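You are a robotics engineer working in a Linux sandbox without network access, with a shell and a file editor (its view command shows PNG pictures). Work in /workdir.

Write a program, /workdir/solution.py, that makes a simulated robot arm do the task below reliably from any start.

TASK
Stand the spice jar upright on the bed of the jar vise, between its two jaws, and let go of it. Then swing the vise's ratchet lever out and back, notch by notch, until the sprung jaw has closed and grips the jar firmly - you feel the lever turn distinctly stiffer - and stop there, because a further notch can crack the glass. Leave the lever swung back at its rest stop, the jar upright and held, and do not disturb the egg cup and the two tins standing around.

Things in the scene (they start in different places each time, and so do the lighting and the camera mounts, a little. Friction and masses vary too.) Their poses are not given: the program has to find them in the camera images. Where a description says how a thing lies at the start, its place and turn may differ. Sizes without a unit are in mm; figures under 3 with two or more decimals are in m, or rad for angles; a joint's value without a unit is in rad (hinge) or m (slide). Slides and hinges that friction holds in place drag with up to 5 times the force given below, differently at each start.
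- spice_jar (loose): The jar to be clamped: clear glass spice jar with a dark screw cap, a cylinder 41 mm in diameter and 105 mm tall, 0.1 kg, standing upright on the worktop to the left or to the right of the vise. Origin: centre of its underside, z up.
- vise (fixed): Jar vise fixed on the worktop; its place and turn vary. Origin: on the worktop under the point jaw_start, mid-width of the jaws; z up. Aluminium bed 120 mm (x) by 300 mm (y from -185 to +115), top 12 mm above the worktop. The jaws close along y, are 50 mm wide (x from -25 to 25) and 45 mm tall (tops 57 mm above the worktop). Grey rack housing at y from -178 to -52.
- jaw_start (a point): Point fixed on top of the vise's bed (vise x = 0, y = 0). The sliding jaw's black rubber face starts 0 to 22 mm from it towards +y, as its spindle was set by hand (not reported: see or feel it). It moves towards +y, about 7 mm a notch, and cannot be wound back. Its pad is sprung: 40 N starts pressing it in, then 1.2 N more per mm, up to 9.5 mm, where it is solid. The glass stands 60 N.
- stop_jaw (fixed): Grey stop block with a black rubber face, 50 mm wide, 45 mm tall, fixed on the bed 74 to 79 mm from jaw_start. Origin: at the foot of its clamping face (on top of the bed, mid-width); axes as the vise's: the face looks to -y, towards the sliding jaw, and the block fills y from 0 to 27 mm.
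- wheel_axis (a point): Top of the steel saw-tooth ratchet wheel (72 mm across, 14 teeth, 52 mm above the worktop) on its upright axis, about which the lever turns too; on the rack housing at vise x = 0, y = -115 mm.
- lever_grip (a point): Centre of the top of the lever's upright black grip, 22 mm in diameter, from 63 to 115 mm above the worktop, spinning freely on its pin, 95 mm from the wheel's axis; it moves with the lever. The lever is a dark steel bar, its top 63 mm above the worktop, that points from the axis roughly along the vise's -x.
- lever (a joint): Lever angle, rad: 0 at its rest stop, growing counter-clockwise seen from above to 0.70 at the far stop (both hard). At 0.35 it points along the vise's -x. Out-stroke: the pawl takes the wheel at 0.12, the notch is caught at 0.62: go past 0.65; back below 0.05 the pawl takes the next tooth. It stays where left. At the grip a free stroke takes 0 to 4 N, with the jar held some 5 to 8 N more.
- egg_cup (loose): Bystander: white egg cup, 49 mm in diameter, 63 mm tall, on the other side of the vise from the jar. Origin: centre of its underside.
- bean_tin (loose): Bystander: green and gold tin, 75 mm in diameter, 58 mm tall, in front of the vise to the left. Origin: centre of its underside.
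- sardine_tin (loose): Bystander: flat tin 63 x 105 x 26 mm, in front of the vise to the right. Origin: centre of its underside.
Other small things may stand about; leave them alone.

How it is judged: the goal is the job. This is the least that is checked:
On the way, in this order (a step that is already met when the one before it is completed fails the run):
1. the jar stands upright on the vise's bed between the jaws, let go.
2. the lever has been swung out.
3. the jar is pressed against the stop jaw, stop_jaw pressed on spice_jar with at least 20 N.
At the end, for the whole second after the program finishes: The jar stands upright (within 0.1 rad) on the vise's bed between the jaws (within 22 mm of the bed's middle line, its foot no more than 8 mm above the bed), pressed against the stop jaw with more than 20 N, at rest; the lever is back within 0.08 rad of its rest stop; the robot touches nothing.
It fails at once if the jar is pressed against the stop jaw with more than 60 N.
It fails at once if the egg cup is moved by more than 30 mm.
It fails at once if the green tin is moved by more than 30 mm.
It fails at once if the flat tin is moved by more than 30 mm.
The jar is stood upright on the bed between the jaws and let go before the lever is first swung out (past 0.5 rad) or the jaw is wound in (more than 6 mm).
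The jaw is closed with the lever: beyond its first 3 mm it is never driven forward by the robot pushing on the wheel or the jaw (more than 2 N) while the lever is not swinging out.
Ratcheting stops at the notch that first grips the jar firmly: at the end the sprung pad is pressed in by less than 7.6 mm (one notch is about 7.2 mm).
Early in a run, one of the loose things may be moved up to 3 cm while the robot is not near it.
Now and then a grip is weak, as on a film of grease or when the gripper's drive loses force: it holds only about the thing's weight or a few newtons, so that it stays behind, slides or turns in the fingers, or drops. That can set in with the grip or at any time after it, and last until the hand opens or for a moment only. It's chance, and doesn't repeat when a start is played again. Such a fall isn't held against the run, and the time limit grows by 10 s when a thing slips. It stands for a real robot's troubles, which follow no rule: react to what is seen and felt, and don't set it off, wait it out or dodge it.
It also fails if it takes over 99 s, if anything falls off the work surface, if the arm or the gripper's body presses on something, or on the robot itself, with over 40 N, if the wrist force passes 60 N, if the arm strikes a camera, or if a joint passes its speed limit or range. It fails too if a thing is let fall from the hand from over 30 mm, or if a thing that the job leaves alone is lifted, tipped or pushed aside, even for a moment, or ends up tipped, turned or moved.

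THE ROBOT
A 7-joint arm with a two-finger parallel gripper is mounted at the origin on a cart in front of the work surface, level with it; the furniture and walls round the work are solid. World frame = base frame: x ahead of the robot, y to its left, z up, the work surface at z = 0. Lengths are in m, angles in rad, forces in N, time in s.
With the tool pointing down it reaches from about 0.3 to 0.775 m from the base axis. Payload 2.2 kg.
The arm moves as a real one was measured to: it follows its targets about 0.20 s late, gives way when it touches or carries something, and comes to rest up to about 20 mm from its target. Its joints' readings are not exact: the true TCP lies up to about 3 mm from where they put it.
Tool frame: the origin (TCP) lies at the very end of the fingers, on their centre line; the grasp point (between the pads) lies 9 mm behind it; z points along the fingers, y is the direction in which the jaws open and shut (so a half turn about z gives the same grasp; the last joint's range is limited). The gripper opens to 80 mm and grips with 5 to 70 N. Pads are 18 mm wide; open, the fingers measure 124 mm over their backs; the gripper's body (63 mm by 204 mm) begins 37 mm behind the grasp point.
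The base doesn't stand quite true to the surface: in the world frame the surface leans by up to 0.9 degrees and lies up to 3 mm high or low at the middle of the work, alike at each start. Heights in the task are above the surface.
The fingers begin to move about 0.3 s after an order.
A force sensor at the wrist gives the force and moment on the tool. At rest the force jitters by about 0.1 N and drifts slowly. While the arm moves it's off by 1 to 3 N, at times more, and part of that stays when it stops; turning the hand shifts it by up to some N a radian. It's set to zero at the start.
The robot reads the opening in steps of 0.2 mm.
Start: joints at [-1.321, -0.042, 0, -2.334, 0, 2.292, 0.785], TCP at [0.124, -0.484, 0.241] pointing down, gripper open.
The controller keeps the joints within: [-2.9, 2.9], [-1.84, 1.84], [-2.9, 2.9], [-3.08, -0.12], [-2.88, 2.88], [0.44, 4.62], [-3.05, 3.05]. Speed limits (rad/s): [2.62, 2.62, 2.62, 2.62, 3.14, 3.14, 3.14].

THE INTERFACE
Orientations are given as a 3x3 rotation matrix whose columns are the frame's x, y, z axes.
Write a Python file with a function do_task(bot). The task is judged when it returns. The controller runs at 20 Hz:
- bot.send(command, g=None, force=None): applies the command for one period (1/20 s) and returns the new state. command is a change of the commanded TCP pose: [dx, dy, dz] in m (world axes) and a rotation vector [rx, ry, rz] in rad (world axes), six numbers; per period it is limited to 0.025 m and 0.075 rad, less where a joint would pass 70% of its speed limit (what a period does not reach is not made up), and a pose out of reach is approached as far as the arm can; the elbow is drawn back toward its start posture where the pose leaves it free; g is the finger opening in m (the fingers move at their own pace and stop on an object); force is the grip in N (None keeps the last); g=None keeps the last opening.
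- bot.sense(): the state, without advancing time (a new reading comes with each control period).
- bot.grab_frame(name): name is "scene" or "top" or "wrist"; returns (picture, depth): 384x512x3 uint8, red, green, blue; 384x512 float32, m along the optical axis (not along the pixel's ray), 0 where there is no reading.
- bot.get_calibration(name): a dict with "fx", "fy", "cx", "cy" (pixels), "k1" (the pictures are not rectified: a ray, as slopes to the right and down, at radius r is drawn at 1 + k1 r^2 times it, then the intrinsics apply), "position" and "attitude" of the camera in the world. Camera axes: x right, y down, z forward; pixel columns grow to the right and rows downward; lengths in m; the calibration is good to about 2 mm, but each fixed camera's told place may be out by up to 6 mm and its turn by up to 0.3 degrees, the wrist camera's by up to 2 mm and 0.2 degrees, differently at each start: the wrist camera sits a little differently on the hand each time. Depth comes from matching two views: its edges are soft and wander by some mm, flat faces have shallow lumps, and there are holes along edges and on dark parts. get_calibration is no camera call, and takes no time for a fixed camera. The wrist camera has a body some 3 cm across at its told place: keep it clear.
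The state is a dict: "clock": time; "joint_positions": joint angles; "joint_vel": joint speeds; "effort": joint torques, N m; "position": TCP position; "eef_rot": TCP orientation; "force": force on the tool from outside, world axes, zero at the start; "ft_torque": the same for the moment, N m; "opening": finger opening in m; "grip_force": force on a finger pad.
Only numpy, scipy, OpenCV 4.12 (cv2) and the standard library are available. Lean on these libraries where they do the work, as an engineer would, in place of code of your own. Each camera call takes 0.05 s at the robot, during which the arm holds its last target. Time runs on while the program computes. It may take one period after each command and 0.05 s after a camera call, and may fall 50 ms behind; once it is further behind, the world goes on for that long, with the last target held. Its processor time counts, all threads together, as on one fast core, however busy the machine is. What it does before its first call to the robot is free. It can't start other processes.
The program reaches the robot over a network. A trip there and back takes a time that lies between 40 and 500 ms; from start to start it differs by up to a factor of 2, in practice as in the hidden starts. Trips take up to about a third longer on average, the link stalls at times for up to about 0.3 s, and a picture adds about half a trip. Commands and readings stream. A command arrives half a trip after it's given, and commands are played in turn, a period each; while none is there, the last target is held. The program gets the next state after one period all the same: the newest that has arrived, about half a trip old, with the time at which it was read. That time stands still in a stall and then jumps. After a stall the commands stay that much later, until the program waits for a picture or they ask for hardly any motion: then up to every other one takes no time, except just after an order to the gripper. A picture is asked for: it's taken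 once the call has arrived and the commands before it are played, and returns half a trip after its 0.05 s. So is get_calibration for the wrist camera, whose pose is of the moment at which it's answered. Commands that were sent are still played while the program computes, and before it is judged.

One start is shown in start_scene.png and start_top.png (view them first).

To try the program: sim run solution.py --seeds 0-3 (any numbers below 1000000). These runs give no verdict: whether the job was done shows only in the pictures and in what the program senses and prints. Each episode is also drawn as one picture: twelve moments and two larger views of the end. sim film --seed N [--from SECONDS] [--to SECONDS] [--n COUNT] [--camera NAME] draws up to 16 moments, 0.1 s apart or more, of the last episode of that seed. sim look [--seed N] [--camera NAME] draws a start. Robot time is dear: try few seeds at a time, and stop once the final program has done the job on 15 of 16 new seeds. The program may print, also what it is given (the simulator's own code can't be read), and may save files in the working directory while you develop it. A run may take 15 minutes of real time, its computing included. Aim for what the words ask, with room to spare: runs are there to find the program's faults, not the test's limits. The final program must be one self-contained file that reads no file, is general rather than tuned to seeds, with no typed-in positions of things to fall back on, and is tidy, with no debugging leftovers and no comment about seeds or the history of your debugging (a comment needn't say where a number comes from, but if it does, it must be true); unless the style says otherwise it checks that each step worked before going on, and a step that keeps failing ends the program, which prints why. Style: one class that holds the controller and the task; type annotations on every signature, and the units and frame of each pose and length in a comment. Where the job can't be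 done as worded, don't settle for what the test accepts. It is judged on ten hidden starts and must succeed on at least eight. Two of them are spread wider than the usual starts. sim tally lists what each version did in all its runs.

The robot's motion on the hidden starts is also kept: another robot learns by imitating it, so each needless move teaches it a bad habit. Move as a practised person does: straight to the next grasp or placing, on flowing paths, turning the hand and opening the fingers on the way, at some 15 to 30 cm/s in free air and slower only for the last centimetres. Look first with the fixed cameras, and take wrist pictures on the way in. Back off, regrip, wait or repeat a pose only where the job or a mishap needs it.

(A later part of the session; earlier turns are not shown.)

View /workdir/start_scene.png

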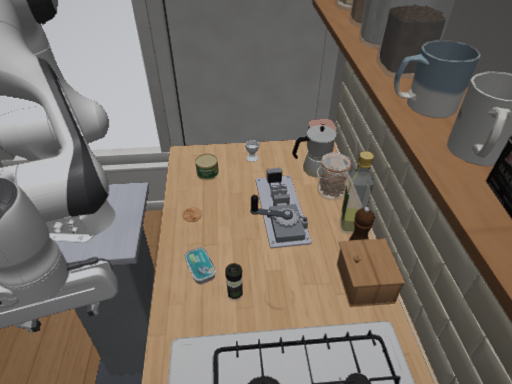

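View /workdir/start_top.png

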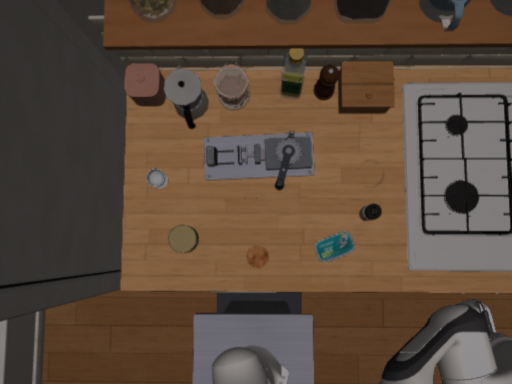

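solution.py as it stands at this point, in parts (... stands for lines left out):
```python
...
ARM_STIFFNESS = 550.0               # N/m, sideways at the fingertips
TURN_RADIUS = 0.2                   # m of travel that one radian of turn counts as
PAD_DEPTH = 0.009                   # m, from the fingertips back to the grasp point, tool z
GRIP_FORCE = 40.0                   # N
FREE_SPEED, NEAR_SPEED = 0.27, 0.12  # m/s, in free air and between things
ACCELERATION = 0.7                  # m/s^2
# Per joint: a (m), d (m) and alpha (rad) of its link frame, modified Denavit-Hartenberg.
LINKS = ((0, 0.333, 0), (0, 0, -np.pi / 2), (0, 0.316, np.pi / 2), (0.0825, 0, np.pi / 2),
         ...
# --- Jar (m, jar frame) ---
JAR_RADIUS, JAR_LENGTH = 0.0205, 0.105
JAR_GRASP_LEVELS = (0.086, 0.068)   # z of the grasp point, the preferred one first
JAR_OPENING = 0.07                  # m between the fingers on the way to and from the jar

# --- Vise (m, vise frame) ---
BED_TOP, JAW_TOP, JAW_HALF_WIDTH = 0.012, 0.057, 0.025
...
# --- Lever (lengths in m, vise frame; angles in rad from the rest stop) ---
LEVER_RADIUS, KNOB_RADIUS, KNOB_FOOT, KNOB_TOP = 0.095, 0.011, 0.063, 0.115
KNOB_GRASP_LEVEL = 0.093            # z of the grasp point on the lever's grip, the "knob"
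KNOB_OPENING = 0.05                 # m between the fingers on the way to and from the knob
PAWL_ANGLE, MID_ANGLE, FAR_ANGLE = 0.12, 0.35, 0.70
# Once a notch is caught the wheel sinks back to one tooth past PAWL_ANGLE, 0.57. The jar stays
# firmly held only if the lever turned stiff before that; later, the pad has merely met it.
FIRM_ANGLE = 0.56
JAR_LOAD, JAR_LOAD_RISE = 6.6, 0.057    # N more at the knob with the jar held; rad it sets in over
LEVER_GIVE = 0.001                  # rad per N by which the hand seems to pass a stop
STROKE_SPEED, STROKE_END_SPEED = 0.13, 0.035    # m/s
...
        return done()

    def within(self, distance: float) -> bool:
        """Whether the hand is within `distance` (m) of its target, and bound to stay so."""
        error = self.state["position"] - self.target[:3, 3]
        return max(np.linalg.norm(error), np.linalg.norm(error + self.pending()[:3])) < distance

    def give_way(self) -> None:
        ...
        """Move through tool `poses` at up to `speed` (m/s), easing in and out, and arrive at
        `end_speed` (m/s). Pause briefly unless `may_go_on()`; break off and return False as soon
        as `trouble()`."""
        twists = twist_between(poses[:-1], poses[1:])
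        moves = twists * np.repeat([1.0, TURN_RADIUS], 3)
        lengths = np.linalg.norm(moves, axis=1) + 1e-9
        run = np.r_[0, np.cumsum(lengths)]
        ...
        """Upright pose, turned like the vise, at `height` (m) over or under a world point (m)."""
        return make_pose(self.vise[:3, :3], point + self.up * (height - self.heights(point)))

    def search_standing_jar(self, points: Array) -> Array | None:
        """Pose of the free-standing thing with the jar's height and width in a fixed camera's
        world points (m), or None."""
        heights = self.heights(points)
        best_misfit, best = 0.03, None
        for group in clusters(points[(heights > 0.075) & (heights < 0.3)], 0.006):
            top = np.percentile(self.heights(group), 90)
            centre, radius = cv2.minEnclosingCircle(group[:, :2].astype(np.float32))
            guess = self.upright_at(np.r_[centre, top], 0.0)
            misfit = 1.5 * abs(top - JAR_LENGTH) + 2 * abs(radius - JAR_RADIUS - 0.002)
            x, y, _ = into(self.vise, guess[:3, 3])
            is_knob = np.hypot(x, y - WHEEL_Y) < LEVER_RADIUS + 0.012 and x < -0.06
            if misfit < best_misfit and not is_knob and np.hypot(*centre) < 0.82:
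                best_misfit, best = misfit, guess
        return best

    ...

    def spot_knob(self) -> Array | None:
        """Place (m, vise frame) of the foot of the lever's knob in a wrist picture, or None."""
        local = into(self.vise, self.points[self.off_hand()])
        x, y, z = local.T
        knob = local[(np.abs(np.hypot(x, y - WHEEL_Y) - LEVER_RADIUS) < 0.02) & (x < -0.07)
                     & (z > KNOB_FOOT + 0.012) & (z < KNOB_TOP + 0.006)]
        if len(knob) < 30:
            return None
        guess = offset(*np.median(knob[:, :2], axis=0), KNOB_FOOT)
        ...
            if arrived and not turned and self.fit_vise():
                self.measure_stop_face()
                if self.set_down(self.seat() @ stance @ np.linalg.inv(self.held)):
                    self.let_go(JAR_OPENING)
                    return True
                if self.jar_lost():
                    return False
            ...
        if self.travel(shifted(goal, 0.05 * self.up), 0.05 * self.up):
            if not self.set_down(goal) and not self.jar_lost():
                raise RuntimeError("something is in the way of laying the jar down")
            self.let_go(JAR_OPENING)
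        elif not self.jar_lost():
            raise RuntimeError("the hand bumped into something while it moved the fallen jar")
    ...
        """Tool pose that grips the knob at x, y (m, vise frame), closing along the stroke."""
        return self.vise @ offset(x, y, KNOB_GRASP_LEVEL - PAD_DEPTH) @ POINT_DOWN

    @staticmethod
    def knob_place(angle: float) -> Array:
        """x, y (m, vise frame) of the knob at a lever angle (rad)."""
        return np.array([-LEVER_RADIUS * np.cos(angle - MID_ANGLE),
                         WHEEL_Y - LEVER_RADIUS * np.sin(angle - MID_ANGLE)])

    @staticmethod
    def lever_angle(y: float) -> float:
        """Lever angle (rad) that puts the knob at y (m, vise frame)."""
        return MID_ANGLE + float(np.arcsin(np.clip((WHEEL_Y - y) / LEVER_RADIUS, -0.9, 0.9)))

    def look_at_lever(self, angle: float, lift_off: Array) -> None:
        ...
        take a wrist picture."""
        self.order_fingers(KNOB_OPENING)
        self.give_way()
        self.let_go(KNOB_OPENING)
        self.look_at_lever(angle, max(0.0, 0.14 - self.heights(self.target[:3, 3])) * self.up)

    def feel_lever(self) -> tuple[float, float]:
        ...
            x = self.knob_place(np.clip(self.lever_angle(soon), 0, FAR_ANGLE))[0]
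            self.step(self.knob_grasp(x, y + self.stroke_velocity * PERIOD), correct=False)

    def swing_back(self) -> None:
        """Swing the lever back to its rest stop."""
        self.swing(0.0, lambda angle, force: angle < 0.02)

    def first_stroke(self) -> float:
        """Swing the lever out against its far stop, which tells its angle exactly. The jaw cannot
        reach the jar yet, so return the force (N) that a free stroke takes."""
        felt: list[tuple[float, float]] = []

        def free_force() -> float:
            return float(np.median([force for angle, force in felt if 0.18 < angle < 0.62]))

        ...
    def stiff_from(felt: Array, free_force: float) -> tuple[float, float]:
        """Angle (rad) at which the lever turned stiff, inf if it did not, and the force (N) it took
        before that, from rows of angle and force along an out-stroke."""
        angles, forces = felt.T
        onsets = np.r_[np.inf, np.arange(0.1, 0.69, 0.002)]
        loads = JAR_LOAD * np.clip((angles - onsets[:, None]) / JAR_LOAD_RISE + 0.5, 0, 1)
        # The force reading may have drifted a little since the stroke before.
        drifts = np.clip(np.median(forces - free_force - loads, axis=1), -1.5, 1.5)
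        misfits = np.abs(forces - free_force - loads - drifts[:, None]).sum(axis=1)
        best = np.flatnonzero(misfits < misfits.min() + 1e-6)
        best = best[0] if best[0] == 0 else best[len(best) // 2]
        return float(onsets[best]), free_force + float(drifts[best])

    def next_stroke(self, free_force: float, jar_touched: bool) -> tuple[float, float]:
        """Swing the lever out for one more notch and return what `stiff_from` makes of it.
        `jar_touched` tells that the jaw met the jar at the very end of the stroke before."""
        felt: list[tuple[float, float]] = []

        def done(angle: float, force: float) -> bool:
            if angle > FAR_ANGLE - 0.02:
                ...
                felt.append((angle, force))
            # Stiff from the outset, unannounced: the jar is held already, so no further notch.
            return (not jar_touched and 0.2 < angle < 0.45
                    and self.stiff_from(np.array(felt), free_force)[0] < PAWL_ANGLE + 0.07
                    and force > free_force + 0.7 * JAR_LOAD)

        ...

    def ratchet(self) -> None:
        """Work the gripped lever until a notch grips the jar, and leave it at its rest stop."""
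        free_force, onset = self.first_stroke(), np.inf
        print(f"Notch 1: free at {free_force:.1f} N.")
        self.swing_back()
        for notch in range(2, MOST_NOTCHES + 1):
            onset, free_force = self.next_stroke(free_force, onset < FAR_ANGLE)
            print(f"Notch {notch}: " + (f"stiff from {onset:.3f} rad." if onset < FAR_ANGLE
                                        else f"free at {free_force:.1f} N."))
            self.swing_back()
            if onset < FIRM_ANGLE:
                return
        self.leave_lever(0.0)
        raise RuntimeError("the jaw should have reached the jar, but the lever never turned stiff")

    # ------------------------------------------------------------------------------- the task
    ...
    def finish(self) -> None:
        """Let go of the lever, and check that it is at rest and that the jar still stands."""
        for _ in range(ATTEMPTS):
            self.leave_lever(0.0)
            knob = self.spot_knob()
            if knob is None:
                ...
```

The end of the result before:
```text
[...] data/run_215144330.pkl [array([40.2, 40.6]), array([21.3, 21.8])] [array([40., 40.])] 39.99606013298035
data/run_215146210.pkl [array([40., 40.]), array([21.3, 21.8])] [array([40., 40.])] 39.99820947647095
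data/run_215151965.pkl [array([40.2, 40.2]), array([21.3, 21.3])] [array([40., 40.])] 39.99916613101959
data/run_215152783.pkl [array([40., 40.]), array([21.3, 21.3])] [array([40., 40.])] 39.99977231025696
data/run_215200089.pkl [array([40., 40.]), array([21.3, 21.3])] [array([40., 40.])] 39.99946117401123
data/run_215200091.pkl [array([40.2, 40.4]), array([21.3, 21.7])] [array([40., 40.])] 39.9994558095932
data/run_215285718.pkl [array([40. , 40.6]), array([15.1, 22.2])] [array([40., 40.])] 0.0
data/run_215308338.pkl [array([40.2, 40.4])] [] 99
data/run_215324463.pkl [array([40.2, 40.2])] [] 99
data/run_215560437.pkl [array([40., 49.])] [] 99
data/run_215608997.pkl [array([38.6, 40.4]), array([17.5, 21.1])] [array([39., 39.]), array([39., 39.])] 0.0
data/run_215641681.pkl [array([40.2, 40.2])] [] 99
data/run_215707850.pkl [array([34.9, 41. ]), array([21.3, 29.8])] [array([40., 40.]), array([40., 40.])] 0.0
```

```bash
cd /workdir; python3 - <<'E'
s=open('solution.py').read()
def rep(x,y):
    global s
    assert s.count(x)==1,(s.count(x),x)
    s=s.replace(x,y)
def between(a,b,new):
    global s
    i=s.index(a); j=s.index(b,i); s=s[:i]+new+s[j:]
between("    def swing_back","    def first_stroke",'''    def swing_back(self) -> tuple[float, bool]:
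        """Swing the lever back to its rest stop. Return the force (N, as `feel_lever` gives it) of
        the free part of the way, and False if the pad's spring clearly did not push it back first."""
        felt: list[tuple[float, float]] = []

        def at_rest(angle: float, force: float) -> bool:
            felt.append((angle, force))
            return angle < 0.02

        self.swing(0.0, at_rest)
        angles, forces = np.array(felt).T
        caught = SETTLE_ANGLE if angles.max() > SETTLE_ANGLE else PAWL_ANGLE
        free_force = float(np.median(forces[angles < caught - 0.04]))
        pushed = forces[(angles > caught + 0.035) & (angles < angles.max() - 0.012)]
        return free_force, len(pushed) == 0 or bool(np.median(pushed) > free_force + JAR_LOAD / 2)

''')
between("    @staticmethod\n    def stiff_from","        angles, forces = felt.T",'''    @staticmethod
    def stiff_from(felt: Array, free_force: float) -> float:
        """Angle (rad) at which the lever turned stiff, inf if it did not, from rows of angle (rad)
        and force (N) along an out-stroke that would take `free_force` (N) if it were free."""
''')
between("        best = best[0] if best[0]","        felt: list[tuple[float, float]] = []\n\n        def done",'''        return float(np.median(onsets[best]))

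    def next_stroke(self, free_force: float, jar_touched: bool) -> float:
        """Swing the lever out for one more notch and return what `stiff_from` makes of it.
        `jar_touched` tells that the jaw met the jar at the very end of the stroke before."""
''')
rep("""        best = np.flatnonzero(misfits < misfits.min() + 1e-6)
        return float(np.median(onsets[best]))""","""        return float(np.mean(onsets[misfits < misfits.min() + 1e-6]))""")
rep("free_force)[0] < PAWL_ANGLE","free_force) < PAWL_ANGLE")
between("        free_force, onset = self.first_stroke()","        self.leave_lever(0.0)\n        raise",'''        free_force, onset = self.first_stroke(), np.inf
        drag = free_force - self.swing_back()[0]    # N between a free stroke out and one back
        for notch in range(2, MOST_NOTCHES + 1):
            onset = self.next_stroke(free_force, FIRM_ANGLE <= onset < FAR_ANGLE)
            back_force, sprung = self.swing_back()
            print(f"Notch {notch}: " + (f"stiff from {onset:.3f} rad." if onset < FAR_ANGLE
                                        else "free."))
            if onset < FIRM_ANGLE and sprung:
                return
            free_force = back_force + drag
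''')
between("# Once a notch is caught","JAR_LOAD, JAR",'''# Once a notch is caught the wheel sinks back to SETTLE_ANGLE, one tooth past PAWL_ANGLE. The jar
# stays firmly held only if the lever turned stiff before that; later, the pad has merely met it.
SETTLE_ANGLE = PAWL_ANGLE + 2 * np.pi / 14
FIRM_ANGLE = SETTLE_ANGLE - 0.009
''')
rep("KNOB_OPENING = 0.05                 # m between the fingers on the way to and from the knob\n","")
rep("JAR_OPENING = 0.07                  # m between the fingers on the way to and from the jar\n","")
rep("GRIP_FORCE = 40.0                   # N\n","GRIP_FORCE = 40.0                   # N\nJAR_OPENING, KNOB_OPENING = 0.07, 0.06  # m between the fingers on the way to each\n")
rep("""                    self.let_go(JAR_OPENING)
                    return True""","""                    self.let_go(KNOB_OPENING)
                    return True""")
rep('''        twists = twist_between(poses[:-1], poses[1:])
''','''        self.forces = deque([self.state["force"]], self.forces.maxlen)
        twists = twist_between(poses[:-1], poses[1:])
''')
rep('''        """Whether the hand is within `distance` (m) of its target, and bound to stay so."""
        error = self.state["position"] - self.target[:3, 3]
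        return max(np.linalg.norm(error), np.linalg.norm(error + self.pending()[:3])) < distance''','''        """Whether the hand is nearly at its target and will come to rest within `distance` (m)."""
        error = self.state["position"] - self.target[:3, 3]
        return max(np.linalg.norm(error) / 2, np.linalg.norm(error + self.pending()[:3])) < distance''')
rep('''        for group in clusters(points[(heights > 0.075) & (heights < 0.3)], 0.006):''','''        for group in clusters(points[(heights > 0.075) & (heights < 0.3)
                                     & ~self.on_knob_arc(points)], 0.006):''')
between("            x, y, _ = into(self.vise, guess[:3, 3])","                best_misfit, best = misfit, guess",'''            if misfit < best_misfit and np.hypot(*centre) < 0.82:
''')
rep('''    def search_standing_jar(''','''    def on_knob_arc(self, points: Array) -> Array:
        """Which world points (m) lie over or under the arc along which the lever's knob swings."""
        x, y, _ = into(self.vise, points).T
        return (np.abs(np.hypot(x, y - WHEEL_Y) - LEVER_RADIUS) < 0.02) & (x < -0.07)

    def search_standing_jar(''')
between("        local = into(self.vise, self.points[self.off_hand()])","        if len(knob) < 30",'''        local = into(self.vise, self.points[self.off_hand() & self.on_knob_arc(self.points)])
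        knob = local[(local[:, 2] > KNOB_FOOT + 0.012) & (local[:, 2] < KNOB_TOP + 0.006)]
''')
open('solution.py','w').write(s)
E
sed -n 1,620p solution.py
```

```bash
cd /workdir; sed -n '470,880p' solution.py
```

```bash
cd /workdir; sed -n '880,1300p' solution.py
```

```text
"""Stand the spice jar in the jar vise and ratchet the jaw shut until it grips the jar.

Units are m, rad, N and s throughout. A pose is a 4x4 matrix, in the world (= base) frame unless
its comment says otherwise. A twist is a shift and a rotation vector, both in world axes.

Frames
  tool     origin at the fingertips, z along the fingers, y the way the fingers close
  surface  origin on the worktop, z its upward normal; a "height" is a z in this frame
  vise     origin on the worktop under jaw_start, y towards the stop jaw, z up
  jar      origin at the centre of its underside, z towards the cap
"""
from __future__ import annotations

from collections import deque
from typing import Any, Callable

import cv2
import numpy as np
from scipy.interpolate import CubicHermiteSpline
from scipy.optimize import least_squares
from scipy.spatial import cKDTree
from scipy.spatial.transform import Rotation

Array = np.ndarray

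# --- Robot ---
PERIOD = 0.05                       # s
PICTURE_SHAPE = (384, 512)          # rows, columns
LAG_TIME = 0.1                      # s; the arm trails its commands by two such lags in a row
ARM_STIFFNESS = 550.0               # N/m, sideways at the fingertips
TURN_RADIUS = 0.2                   # m of travel that one radian of turn counts as
PAD_DEPTH = 0.009                   # m, from the fingertips back to the grasp point, tool z
GRIP_FORCE = 40.0                   # N
JAR_OPENING, KNOB_OPENING = 0.07, 0.06  # m between the fingers on the way to each
FREE_SPEED, NEAR_SPEED = 0.27, 0.12  # m/s, in free air and between things
ACCELERATION = 0.7                  # m/s^2
# Per joint: a (m), d (m) and alpha (rad) of its link frame, modified Denavit-Hartenberg.
LINKS = ((0, 0.333, 0), (0, 0, -np.pi / 2), (0, 0.316, np.pi / 2), (0.0825, 0, np.pi / 2),
         (-0.0825, 0.384, -np.pi / 2), (0, 0, np.pi / 2), (0.088, 0, np.pi / 2))
JOINT_LOW = np.array([-2.9, -1.84, -2.9, -3.08, -2.88, 0.44, -3.05])    # rad
JOINT_HIGH = np.array([2.9, 1.84, 2.9, -0.12, 2.88, 4.62, 3.05])        # rad
JOINT_SPEEDS = 0.5 * np.array([2.62] * 4 + [3.14] * 3)      # rad/s, half of the limits
# Spheres (x, y, z, radius in m) that cover the gripper's body and the wrist, tool frame ...
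BODY_BALLS = np.array(
    [(x, y, -0.066, 0.022) for x in (-0.012, 0.012) for y in np.linspace(-0.082, 0.082, 7)]
    + [(0, y, -0.095, 0.033) for y in np.linspace(-0.07, 0.07, 5)]
    + [(0, 0, z, 0.055) for z in (-0.15, -0.2, -0.25)] + [(0, 0.05, -0.135, 0.04)])
# ... and the end of the forearm, frame of link 5.
FOREARM_BALLS = np.array([(0, 0, 0, 0.06), (0, 0.072, 0, 0.06), (0, 0.08, -0.1, 0.045)])
POINT_DOWN = np.diag([1.0, -1.0, -1.0, 1.0])    # tool pose in an upright frame, fingers down

# --- Jar (m, jar frame) ---
JAR_RADIUS, JAR_LENGTH = 0.0205, 0.105
JAR_GRASP_LEVELS = (0.086, 0.068)   # z of the grasp point, the preferred one first

# --- Vise (m, vise frame) ---
BED_TOP, JAW_TOP, JAW_HALF_WIDTH = 0.012, 0.057, 0.025
BED_HALF_WIDTH, BED_ENDS = 0.06, (-0.185, 0.115)
HOUSING_HALF_WIDTH, HOUSING_ENDS, HOUSING_TOP = 0.042, (-0.178, -0.052), 0.04
STOP_DEPTH = 0.027                  # of the stop block, along y
STOP_FACE_RANGE = (0.074, 0.079)    # y
WHEEL_Y, WHEEL_RADIUS, WHEEL_TOP = -0.115, 0.033, 0.052     # radius at half tooth depth
MOST_NOTCHES = 7                    # one more than the widest gap takes

# --- Lever (lengths in m, vise frame; angles in rad from the rest stop) ---
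LEVER_RADIUS, KNOB_RADIUS, KNOB_FOOT, KNOB_TOP = 0.095, 0.011, 0.063, 0.115
KNOB_GRASP_LEVEL = 0.093            # z of the grasp point on the lever's grip, the "knob"
PAWL_ANGLE, MID_ANGLE, FAR_ANGLE = 0.12, 0.35, 0.70
# Once a notch is caught the wheel sinks back to SETTLE_ANGLE, one tooth past PAWL_ANGLE. The jar
# stays firmly held only if the lever turned stiff before that; later, the pad has merely met it.
SETTLE_ANGLE = PAWL_ANGLE + 2 * np.pi / 14
FIRM_ANGLE = SETTLE_ANGLE - 0.009
JAR_LOAD, JAR_LOAD_RISE = 6.6, 0.057    # N more at the knob with the jar held; rad it sets in over
LEVER_GIVE = 0.001                  # rad per N by which the hand seems to pass a stop
STROKE_SPEED, STROKE_END_SPEED = 0.13, 0.035    # m/s

ATTEMPTS = 4                        # tries of a step before the program gives up


def make_pose(rotation: Array, position: Array) -> Array:
    """Pose from a rotation matrix and a position (m) in the same frame."""
    pose = np.eye(4)
    pose[:3, :3], pose[:3, 3] = rotation, position
    return pose


def offset(x: float = 0.0, y: float = 0.0, z: float = 0.0, yaw: float = 0.0,
           pitch: float = 0.0) -> Array:
    """Pose in a parent frame: shifted by x, y, z (m), turned about z, then about its y (rad)."""
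    return make_pose(Rotation.from_euler("ZY", [yaw, pitch]).as_matrix(), np.array([x, y, z]))


def into(frame: Array, points: Array) -> Array:
    """Points (m) in the coordinates of `frame`, given in the frame that its pose is given in."""
    return (points - frame[:3, 3]) @ frame[:3, :3]


def out_of(frames: Array, points: Array) -> Array:
    """Inverse of `into`, for one pose or a stack of poses; points in m."""
    return points @ np.swapaxes(frames[..., :3, :3], -1, -2) + frames[..., None, :3, 3]


def twist_between(start: Array, goal: Array) -> Array:
    """Twist (m, rad) that takes the pose `start` to the pose `goal`; either may be a stack."""
    turn = Rotation.from_matrix(goal[..., :3, :3] @ np.swapaxes(start[..., :3, :3], -1, -2))
    return np.concatenate([goal[..., :3, 3] - start[..., :3, 3], turn.as_rotvec()], axis=-1)


def twisted(pose: Array, twist: Array) -> Array:
    """The pose moved by a twist (m, rad), turning about its own origin."""
    return make_pose(Rotation.from_rotvec(twist[3:]).as_matrix() @ pose[:3, :3],
                     pose[:3, 3] + twist[:3])


def shifted(pose: Array, shift: Array) -> Array:
    """The pose moved by a shift (m, world axes)."""
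    return make_pose(pose[:3, :3], pose[:3, 3] + shift)


def solid_distance(excess: Array) -> Array:
    """Signed distance (m) to a solid, from how far (m) points lie past each of its extents."""
    return np.linalg.norm(np.maximum(excess, 0), axis=1) + np.minimum(excess.max(axis=1), 0)


def bed_distance(points: Array) -> Array:
    """Signed distance (m) from points x, y (m, vise frame) to the outline of the vise's bed."""
    return solid_distance(np.maximum((-BED_HALF_WIDTH, BED_ENDS[0]) - points,
                                     points - (BED_HALF_WIDTH, BED_ENDS[1])))


def cylinder_distance(points: Array, radius: float, length: float) -> Array:
    """Signed distance (m) to a cylinder (sizes in m) standing on the origin of the points' frame."""
    return solid_distance(np.column_stack([np.hypot(points[:, 0], points[:, 1]) - radius,
                                           np.abs(points[:, 2] - length / 2) - length / 2]))


def thinned(points: Array, count: int) -> Array:
    """About `count` of the points, spread evenly through the list."""
    return points[np.linspace(0, len(points) - 1, min(count, len(points))).astype(int)]


def clusters(points: Array, cell: float) -> list[Array]:
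    """Groups of world points (m) that touch on a ground grid of `cell` m, the largest first."""
    if len(points) == 0:
        return []
    cells = ((points[:, :2] - points[:, :2].min(axis=0)) / cell).astype(int)
    grid = np.zeros(cells.max(axis=0) + 1, np.uint8)
    grid[cells[:, 0], cells[:, 1]] = 1
    labels = cv2.connectedComponents(grid)[1][cells[:, 0], cells[:, 1]]
    sizes = np.bincount(labels)
    return [points[labels == label] for label in np.argsort(-sizes) if sizes[label] >= 15]


def warmth(colours: Array) -> Array:
    """How much redder than blue RGB colours are, from -1 to 1, whatever their brightness."""
    red, blue = colours[..., 0].astype(np.float32), colours[..., 2].astype(np.float32)
    return (red - blue) / (red + blue + 1)


def pixel_rays(lens: dict) -> Array:
    """Ray of unit depth (camera axes) through each pixel of a camera with this calibration."""
    rows, columns = np.indices(PICTURE_SHAPE, dtype=float)
    matrix = np.array([[lens["fx"], 0, lens["cx"]], [0, lens["fy"], lens["cy"]], [0, 0, 1]])
    slopes = cv2.undistortPoints(np.dstack([columns, rows]).reshape(-1, 1, 2), matrix,
                                 np.array([lens["k1"], 0, 0, 0]))
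    return np.dstack([slopes.reshape(*PICTURE_SHAPE, 2), np.ones(PICTURE_SHAPE)])


def fit_plane(points: Array) -> Array:
    """Pose, z up, in the middle of the nearly level plane on which most world points (m) lie."""
    points = thinned(points, 2000)
    middle = np.median(points, axis=0)
    terms = np.column_stack([points[:, :2] - middle[:2], np.ones(len(points))])
    slope_x, slope_y, level = least_squares(
        lambda x: terms @ x - points[:, 2], np.array([0, 0, middle[2]]), lambda x: terms,
        loss="cauchy", f_scale=0.002, ftol=1e-5).x
    return make_pose(Rotation.from_rotvec([slope_y, -slope_x, 0]).as_matrix(),
                     np.r_[middle[:2], level])


def fit_cylinder(points: Array, guess: Array, radius: float, length: float,
                 may_tilt: bool) -> tuple[Array, float]:
    """Pose of a cylinder's foot that best fits the points (m, in the frame `guess` is given in),
    and the share of the points that lie on it."""
    middle = guess @ offset(z=length / 2)
    local = into(middle, thinned(points, 400))

    def correction(x: Array) -> Array:
        turn = np.array([x[3], x[4], 0.0]) / length if may_tilt else np.zeros(3)
        return make_pose(cv2.Rodrigues(turn)[0], x[:3])

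    def misfit(x: Array) -> Array:
        on_foot = into(correction(x), local) + (0, 0, length / 2)
        return np.r_[cylinder_distance(on_foot, radius, length), 0.05 * x]

    fit = least_squares(misfit, np.zeros(5 if may_tilt else 3), loss="cauchy", f_scale=0.002,
                        x_scale=0.01, ftol=1e-4, max_nfev=25)
    share = float(np.mean(np.abs(fit.fun[:len(local)]) < 0.003))
    return middle @ correction(fit.x) @ offset(z=-length / 2), share


def link_poses(joints: Array) -> Array:
    """World poses of the seven links, shape (n, 7, 4, 4), for n sets of joint angles (rad)."""
    poses, chain = [], np.eye(4)
    for angle, (a, d, alpha) in zip(joints.T, LINKS):
        cos, sin = np.cos(alpha), np.sin(alpha)
        fixed = np.array([[1, 0, 0, a], [0, cos, -sin, -d * sin], [0, sin, cos, d * cos],
                          [0, 0, 0, 1]])
        turn = np.tile(np.eye(4), (len(joints), 1, 1))
        turn[:, 0, 0] = turn[:, 1, 1] = np.cos(angle)
        turn[:, 1, 0], turn[:, 0, 1] = np.sin(angle), -np.sin(angle)
        chain = chain @ fixed @ turn
        poses.append(chain)
    return np.stack(poses, axis=1)


def rounded_path(corners: list[Array]) -> Array:
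    """Points (m, world) 2 mm apart along the line through `corners`, with the corners rounded."""
    kept = [corners[0]]
    for corner in corners[1:-1]:
        if min(np.linalg.norm(corner - kept[-1]), np.linalg.norm(corner - corners[-1])) > 0.004:
            kept.append(corner)
    kept.append(corners[-1])
    points, t = [kept[0]], np.linspace(0, 1, 40)[:, None]
    for before, corner, after in zip(kept, kept[1:], kept[2:]):
        entry, leave = (corner + (end - corner) * min(0.5, 0.08 / np.linalg.norm(end - corner))
                        for end in (before, after))
        points.extend((1 - t) ** 2 * entry + 2 * t * (1 - t) * corner + t ** 2 * leave)
    line = np.array(points + [kept[-1]])
    run = np.r_[0, np.cumsum(np.linalg.norm(np.diff(line, axis=0), axis=1))]
    stations = np.linspace(0, run[-1], max(12, int(run[-1] / 0.002)))
    return np.column_stack([np.interp(stations, run, axis) for axis in line.T])


class JarClamper:
    """The arm's controller, the perception and the steps of the task."""

    def __init__(self, bot: Any) -> None:
        self.bot = bot
        self.state = bot.sense()
        self.command = self.hand            # tool pose that the commands sent so far add up to
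        self.target = self.hand             # tool pose at which the hand is meant to be
        self.home = self.hand               # tool pose clear of the fixed cameras' views
        self.bias = np.zeros(6)             # twist from target to command that offsets droop
        # Recent commands: when each is played (s), and its twist.
        self.sent: deque = deque([(-1.0, np.zeros(6))], maxlen=40)
        self.stalled = False                # no new state came with the last command
        self.forces: deque = deque([self.state["force"]], maxlen=10)    # N, world axes
        self.trip = 0.1                     # s, network round trip
        self.opening = self.state["opening"]    # m, as last ordered
        self.order_due = False              # the ordered opening has yet to be sent
        # Tool pose in the frame of link 7.
        self.flange = np.linalg.inv(
            link_poses(self.state["joint_positions"][None])[0, 6]) @ self.hand
        lenses = {name: bot.get_calibration(name) for name in ("scene", "top", "wrist")}
        self.rays_of = {name: pixel_rays(lens) for name, lens in lenses.items()}
        # Wrist camera pose in the tool frame.
        self.mount = np.linalg.inv(self.hand) @ make_pose(lenses["wrist"]["attitude"],
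                                                          lenses["wrist"]["position"])

        # The last picture: its images, and the poses of camera and tool when it was taken.
        self.picture = self.depth = self.rays = np.empty(0)
        self.camera = self.pictured_hand = np.eye(4)
        self.points = self.colours = np.empty((0, 3))   # what it shows: m, world; RGB

        self.surveyed = np.eye(4)           # pose of the worktop, by the fixed cameras
        self.surface = np.eye(4)            # ... and by the last wrist picture that showed it
        self.wood_warmth = 0.0              # `warmth` of its colour
        self.scenery = cKDTree(np.zeros((1, 3)))    # all that stood there at first but the jar
        self.obstacles = self.scenery       # what the hand keeps clear of; both in m, world
        self.vise = np.eye(4)               # pose of the vise
        self.stop_face = STOP_FACE_RANGE[0]                 # m, vise y
        self.held: Array | None = None      # pose of the jar in the tool frame while it is carried
        self.force_zero = np.zeros(3)       # N, world axes, read just before gripping the knob
        self.angle_error = 0.0              # rad by which the far stop was felt past FAR_ANGLE
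        self.stroke_velocity = 0.0          # m/s of the target along vise y

    # ----------------------------------------------------------------------------- controller

    @property
    def hand(self) -> Array:
        """Measured tool pose."""
        return make_pose(self.state["eef_rot"], self.state["position"])

    @property
    def up(self) -> Array:
        """Normal of the worktop, world axes."""
        return self.surface[:3, 2]

    def heights(self, points: Array) -> Array:
< truncated lines 291-370 >
...p.sqrt(1.5 * ACCELERATION / (bends + 1e-6)), end_speed]
        # Slow down where a joint would have to hurry, and for the last centimetres.
        probes = thinned(np.arange(len(poses)), 20)
        hurry = np.max(np.abs(np.diff(self.postures(poses[probes])[0], axis=0)) / JOINT_SPEEDS, axis=1)
        allowed = np.clip(np.diff(run[probes]) / (hurry + 1e-9), 0.05, speed)
        limits = np.min([limits, np.interp(run, (run[probes[1:]] + run[probes[:-1]]) / 2, allowed),
                         0.025 + (run[-1] - run) / 0.14], axis=0)
        speeds = np.sqrt(np.min(limits ** 2 + 2 * ACCELERATION * np.abs(run[:, None] - run), axis=1))
        times = np.r_[0, np.cumsum(2 * lengths / (speeds[:-1] + speeds[1:]))]
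        count = max(1, int(np.ceil(times[-1] / PERIOD)))
        for place in np.interp(np.linspace(0, times[-1], count + 1)[1:], times, range(len(poses))):
            if not self.hold(may_go_on, 1.5):
                return False
            index = min(int(place), len(twists) - 1)
            self.step(twisted(poses[index], twists[index] * (place - index)))
            if trouble():
                return False
        return True

    def jar_lost(self) -> bool:
        """Whether the jar should be in the hand but is not."""
        return self.held is not None and self.state["opening"] < 2 * JAR_RADIUS - 0.012

    def bumped(self, limit: float = 12.0) -> bool:
        """Whether the wrist force has jumped by `limit` (N) in the last half second."""
        return bool(np.linalg.norm(self.forces[-1] - self.forces[0]) > limit)

    def travel(self, goal: Array, lift_off: Array) -> bool:
        """Take the hand to the tool pose `goal` on the lowest arc that is clear, setting out with
        the shift `lift_off` (m, world axes). False if it bumps into something or loses the jar."""
        start, end = self.target[:3, 3] + lift_off, goal[:3, 3]
        best_room, best = -np.inf, None
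        for level in min(start[2], end[2]) + np.arange(0, 0.2, 0.015):     # m, world z
            corners = [np.r_[point[:2], max(point[2], level)] for point in (start, end)]
            middle = np.mean(corners, axis=0)
            if np.hypot(*middle[:2]) < 0.36:    # swing round the base, not close past it
                corners.insert(1, np.r_[middle[:2] * 0.38 / np.hypot(*middle[:2]), middle[2]])
            poses = self.path_poses([start, *corners] if np.hypot(*lift_off[:2]) > 0.005 else corners, goal)
            samples = thinned(poses, 24)
            rooms = self.clearance(samples, self.hand_balls())
            # Next to its ends the way cannot be much clearer than they are.
            for index in (0, -1):
                away = np.linalg.norm(samples[:, :3, 3] - samples[index, :3, 3], axis=1)
                rooms = rooms + np.maximum(0.022 - rooms[index] - 0.25 * away, 0)
            if rooms.min() > best_room + 0.002:
                best_room, best = rooms.min(), poses
            if best_room > 0.018:
                break
        if self.follow(best, FREE_SPEED, lambda: self.bumped() or self.jar_lost()):
            return True
        if not self.jar_lost():
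            self.give_way()
        return False

    def reach_down(self, goal: Array, axis: Array, across: Array, play: float,
                   end_speed: float = 0.0) -> bool:
        """Line the hand up over the tool pose `goal` and lower it there along `axis`, into a gap
        that leaves it `play` (m) in the direction `across` (both world axes). False if it is
        blocked."""
        start = self.target[:3, 3]
        way = goal[:3, 3] - start
        aside = np.linalg.norm(way - axis * (way @ axis))
        corner = goal[:3, 3] - axis * (way @ axis) * np.interp(aside, [0.004, 0.015], [0.75, 1.0])

        def lined_up() -> bool:
            at_mouth = 0.012 < (self.target[:3, 3] - start) @ axis < 0.024
            bound_for = self.state["position"] + self.pending()[:3]
            return not at_mouth or abs((bound_for - goal[:3, 3]) @ across) < play

        if self.follow(self.path_poses([corner], goal), NEAR_SPEED,
                       lambda: self.bumped(7.0) or self.jar_lost(), end_speed, lined_up):
            return True
        self.give_way()
        return False

    def grip(self, grasp: Array, width: float) -> bool:
        """Lower the open fingers to the tool pose `grasp` and close them as they arrive; tell
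        whether they hold a thing `width` m thick."""
        if not self.reach_down(grasp, grasp[:3, 2], grasp[:3, 1], 0.008):
            return False
        self.hold(lambda: self.within(0.006), 1.0)
        for _ in range(2):
            self.order_fingers(0.0)
            self.hold(lambda: self.state["opening"] < width + 0.012, 1.5)
            self.force_zero = np.median(np.array(self.forces)[-5:], axis=0)
            firm = self.hold(lambda: self.state["grip_force"] > GRIP_FORCE / 2, 0.8, correct=False)
            if abs(self.state["opening"] - width) > 0.004:
                return False
            if firm:
                return True
            print("The fingers closed weakly; gripping again.")
            self.let_go(width + 0.02)
        return False

    def let_go(self, opening: float) -> None:
        """Open the fingers towards `opening` (m) and wait until they are clear of what they held."""
        clear = min(self.state["opening"] + 0.006, opening - 0.002)     # m
        self.held = None
        self.order_fingers(opening)
        self.hold(lambda: self.state["opening"] > clear, 1.5, correct=False)

    # ------------------------------------------------------------------------------- planning

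    def hand_balls(self, with_jar: bool = True) -> Array:
        """Spheres (x, y, z, radius in m, tool frame) that cover the hand and the jar it carries."""
        half = (self.opening if self.held is None else 2 * JAR_RADIUS) / 2
        balls = [BODY_BALLS, [(*self.mount[:3, 3], 0.024)],
                 [(0, side * (half + radius - 0.002), z, radius) for side in (-1, 1)
                  for z, radius in ((-0.008, 0.01), (-0.022, 0.012), (-0.038, 0.014))]]
        if with_jar and self.held is not None:
            axis = np.outer(np.linspace(0.012, JAR_LENGTH - 0.012, 5), [0, 0, 1])
            balls.append(np.column_stack([out_of(self.held, axis), np.full(5, JAR_RADIUS)]))
        return np.vstack(balls)

    def clearance(self, poses: Array, balls: Array) -> Array:
        """Per pose, the room (m) round spheres (m) that are fixed in the frame it is the pose of."""
        centres = out_of(poses, balls[:, :3])
        distances = np.minimum(self.obstacles.query(centres, distance_upper_bound=0.1)[0], 0.1)
        # The worktop's place is known better than that of the things on it.
        return np.min(np.minimum(distances, self.heights(centres) + 0.012) - balls[:, 3], axis=1)

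    def postures(self, goals: Array) -> tuple[Array, Array]:
        """Joint angles (rad) that the arm would end up in on moving to each tool pose, and whether
        each of them is reached well within the joints' ranges."""
        joints = np.tile(self.state["joint_positions"], (len(goals), 1))
        for share in (1 / 8, 1 / 7, 1 / 6, 1 / 5, 1 / 4, 1 / 3, 1 / 2, 1, 1, 1):
            links = link_poses(joints)
            tools = links[:, 6] @ self.flange
            error = twist_between(tools, goals)
            axes, arms = links[:, :, :3, 2], tools[:, None, :3, 3] - links[:, :, :3, 3]
            jacobian = np.concatenate([np.cross(axes, arms), axes], axis=2)
            # The third joint, which swings the elbow out, moves only where the others cannot do it.
            weighted = jacobian * np.array([1, 1, 0.05, 1, 1, 1, 1])[:, None]
            normal = np.swapaxes(jacobian, 1, 2) @ weighted + 1e-4 * np.eye(6)
            joints += (weighted @ np.linalg.solve(normal, share * error[..., None]))[..., 0]
        in_range = np.all((joints > JOINT_LOW + 0.1) & (joints < JOINT_HIGH - 0.1), axis=1)
        return joints, in_range & (np.linalg.norm(error, axis=1) < 0.01) & (joints[:, 3] < -0.7)

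    def choose_pose(self, goals: Array, costs: Array, balls: Array, what: str) -> Array:
        """The tool pose among `goals` with the best mix of low cost and room for the arm and for
        `balls` (m, tool frame), both at the pose and on the way down to it, to do `what`."""
        order = np.argsort(costs)
        best_cost, best = np.inf, None
        for first in range(0, len(order), 24):
            batch = order[first:first + 24]
            if costs[batch[0]] >= best_cost:
                break
            room = self.clearance(goals[batch], balls)
            batch, room = batch[room > 0.002], room[room > 0.002]
            if len(batch) == 0:
                continue
            joints, reachable = self.postures(goals[batch])
            room = np.min([room, self.clearance(goals[batch] @ offset(z=-0.05), balls),
                           self.clearance(link_poses(joints)[:, 4], FOREARM_BALLS)], axis=0)
            totals = costs[batch] + 4 * np.maximum(1 - room / 0.022, 0) ** 2
            totals += 0.15 * np.abs(joints - self.state["joint_positions"])[:, 4:].sum(axis=1)
            totals[~reachable | (room < 0.002)] = np.inf
            if totals.min() < best_cost:
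                best_cost, best = totals.min(), goals[batch[totals.argmin()]]
        if best is None:
            raise RuntimeError(f"there is no room for the hand to {what}")
        return best

    def turn_costs(self, goals: Array) -> Array:
        """Cost of the turns (rad) from the target to each tool pose and on to the lever."""
        return (0.2 * np.linalg.norm(twist_between(self.target, goals)[:, 3:], axis=1)
                + 0.4 * np.linalg.norm(twist_between(self.vise @ POINT_DOWN, goals)[:, 3:], axis=1))

    def choose_grasp(self, jar: Array) -> Array:
        """Tool pose for gripping the jar at the pose `jar`: by the cap, so that it can be set down
        upright, or else, if it has fallen in an awkward place, across its body."""
        grasps = ([(level, lean, 2 * lean ** 2 + extra) for lean in np.arange(-7, 8) * 0.15
                   for level, extra in zip(JAR_GRASP_LEVELS, (0.0, 0.6))]
                  + [(level, side * (np.pi / 2 + lean), 7 + 20 * abs(level - JAR_LENGTH / 2))
                     for level in np.linspace(0.015, 0.09, 7) for side in (-1, 1)
                     for lean in (-0.3, 0, 0.3)])
        spins = np.array([offset(yaw=yaw) for yaw in np.arange(24) * np.pi / 12])
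        holds = np.array([offset(z=level, pitch=lean) for level, lean, _ in grasps])
        goals = (jar @ spins[:, None] @ holds @ POINT_DOWN @ offset(z=PAD_DEPTH)).reshape(-1, 4, 4)
        # The hand leans by `tilt` on picking the jar up, and by its lean on setting it down.
        tilt = np.arccos(np.clip(-goals[:, :3, 2] @ self.up, -1, 1))
        roll = np.abs(goals[:, :3, 1] @ self.up)
        costs = np.tile([cost for _, _, cost in grasps], len(spins)) + 3 * tilt ** 2 + 5 * roll ** 2
        usable = (tilt < 1.1) & (roll < 0.4)
        return self.choose_pose(goals[usable], costs[usable] + self.turn_costs(goals[usable]),
                                self.hand_balls(), "grip the jar")

    def draw_back(self, tool: Array, jar: Array, room: float) -> Array:
        """Shift (m, world axes) back along the tool pose's own axis that leaves the fingertips
        `room` (m) higher than all of the jar at the pose `jar`."""
        ends = self.heights(out_of(jar, np.array([[0, 0, 0], [0, 0, JAR_LENGTH]])))
        top = ends.max() + JAR_RADIUS * np.linalg.norm(np.cross(jar[:3, 2], self.up))
        rise = max(0.0, top + room - self.heights(tool[:3, 3]))
        return tool[:3, 2] * rise / (tool[:3, 2] @ self.up)

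    # ----------------------------------------------------------------------------- perception

    def photograph(self, name: str) -> None:
        """Take a picture with the named camera; the methods below work on the last one taken."""
        before = self.state
        self.picture, self.depth = self.bot.grab_frame(name)
        self.state, self.stalled = self.bot.sense(), False
        # The picture is a little older than the state that comes with it, and the arm may be moving.
        start, end = min(before["clock"], self.state["clock"] - PERIOD), self.state["clock"]
        joints = CubicHermiteSpline(
            [start, end], *([before[key], self.state[key]] for key in ("joint_positions", "joint_vel")))
        taken = max(start, end - PERIOD - self.trip / 2)
        self.pictured_hand = link_poses(joints([taken]))[0, 6] @ self.flange
        if name == "wrist":
            self.camera = self.pictured_hand @ self.mount
        else:
            lens = self.bot.get_calibration(name)
            self.camera = make_pose(lens["attitude"], lens["position"])
        self.rays = self.rays_of[name]
        # Readings on a step in depth float between the near and the far side, so they are dropped.
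        depth, window = self.depth, np.ones((3, 3), np.uint8)
        spread = cv2.dilate(depth, window) - cv2.erode(np.where(depth > 0, depth, 9), window)
        stride = 2 if name == "wrist" else 1
        rows, columns = np.nonzero(((depth > 0) & (spread < 0.045 * depth))[::stride, ::stride])
        pixels = rows * stride, columns * stride
        points = out_of(self.camera, self.rays[pixels] * depth[pixels][:, None])
        ahead = (points[:, 0] > 0.24) & (np.hypot(points[:, 0], points[:, 1]) < 1.0)
        self.points, self.colours = points[ahead], self.picture[pixels][ahead]

    def look(self) -> None:
        """Take a wrist picture, and lay the worktop and the vise on the plane that it shows."""
        self.photograph("wrist")
        flat = self.points[(np.abs(into(self.surveyed, self.points)[:, 2]) < 0.008)
                           & (warmth(self.colours) > self.wood_warmth / 2)]
        if len(flat) < 7000:
            return
        plane = fit_plane(flat)
        if plane[:3, 2] @ self.surveyed[:3, 2] > np.cos(0.025):
            self.surface = plane
            x, y, _ = into(plane, self.vise[:3, 3])
            heading = self.vise[:3, 0] @ plane[:3, :3]
            self.vise = plane @ offset(x, y, yaw=np.arctan2(heading[1], heading[0]))

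    def survey(self) -> Array:
        """Find the worktop, the vise and the obstacles with the fixed cameras; return the jar's pose."""
        clouds, planes, delays = [], [], []
        for name in ("scene", "top"):
            start = self.bot.sense()["clock"]
            self.photograph(name)
            delays.append(self.state["clock"] - start)
            clouds.append(self.points)
            planes.append(fit_plane(self.points[(np.abs(self.points[:, 2]) < 0.03)
                                                & (np.abs(self.points[:, 1]) < 0.35)]))
        self.trip = float(np.clip((min(delays) - PERIOD) / 1.5, 0.04, 0.5))
        self.surface = planes[1]
        self.wood_warmth = np.median(warmth(self.colours[np.abs(self.heights(self.points)) < 0.003]))
```

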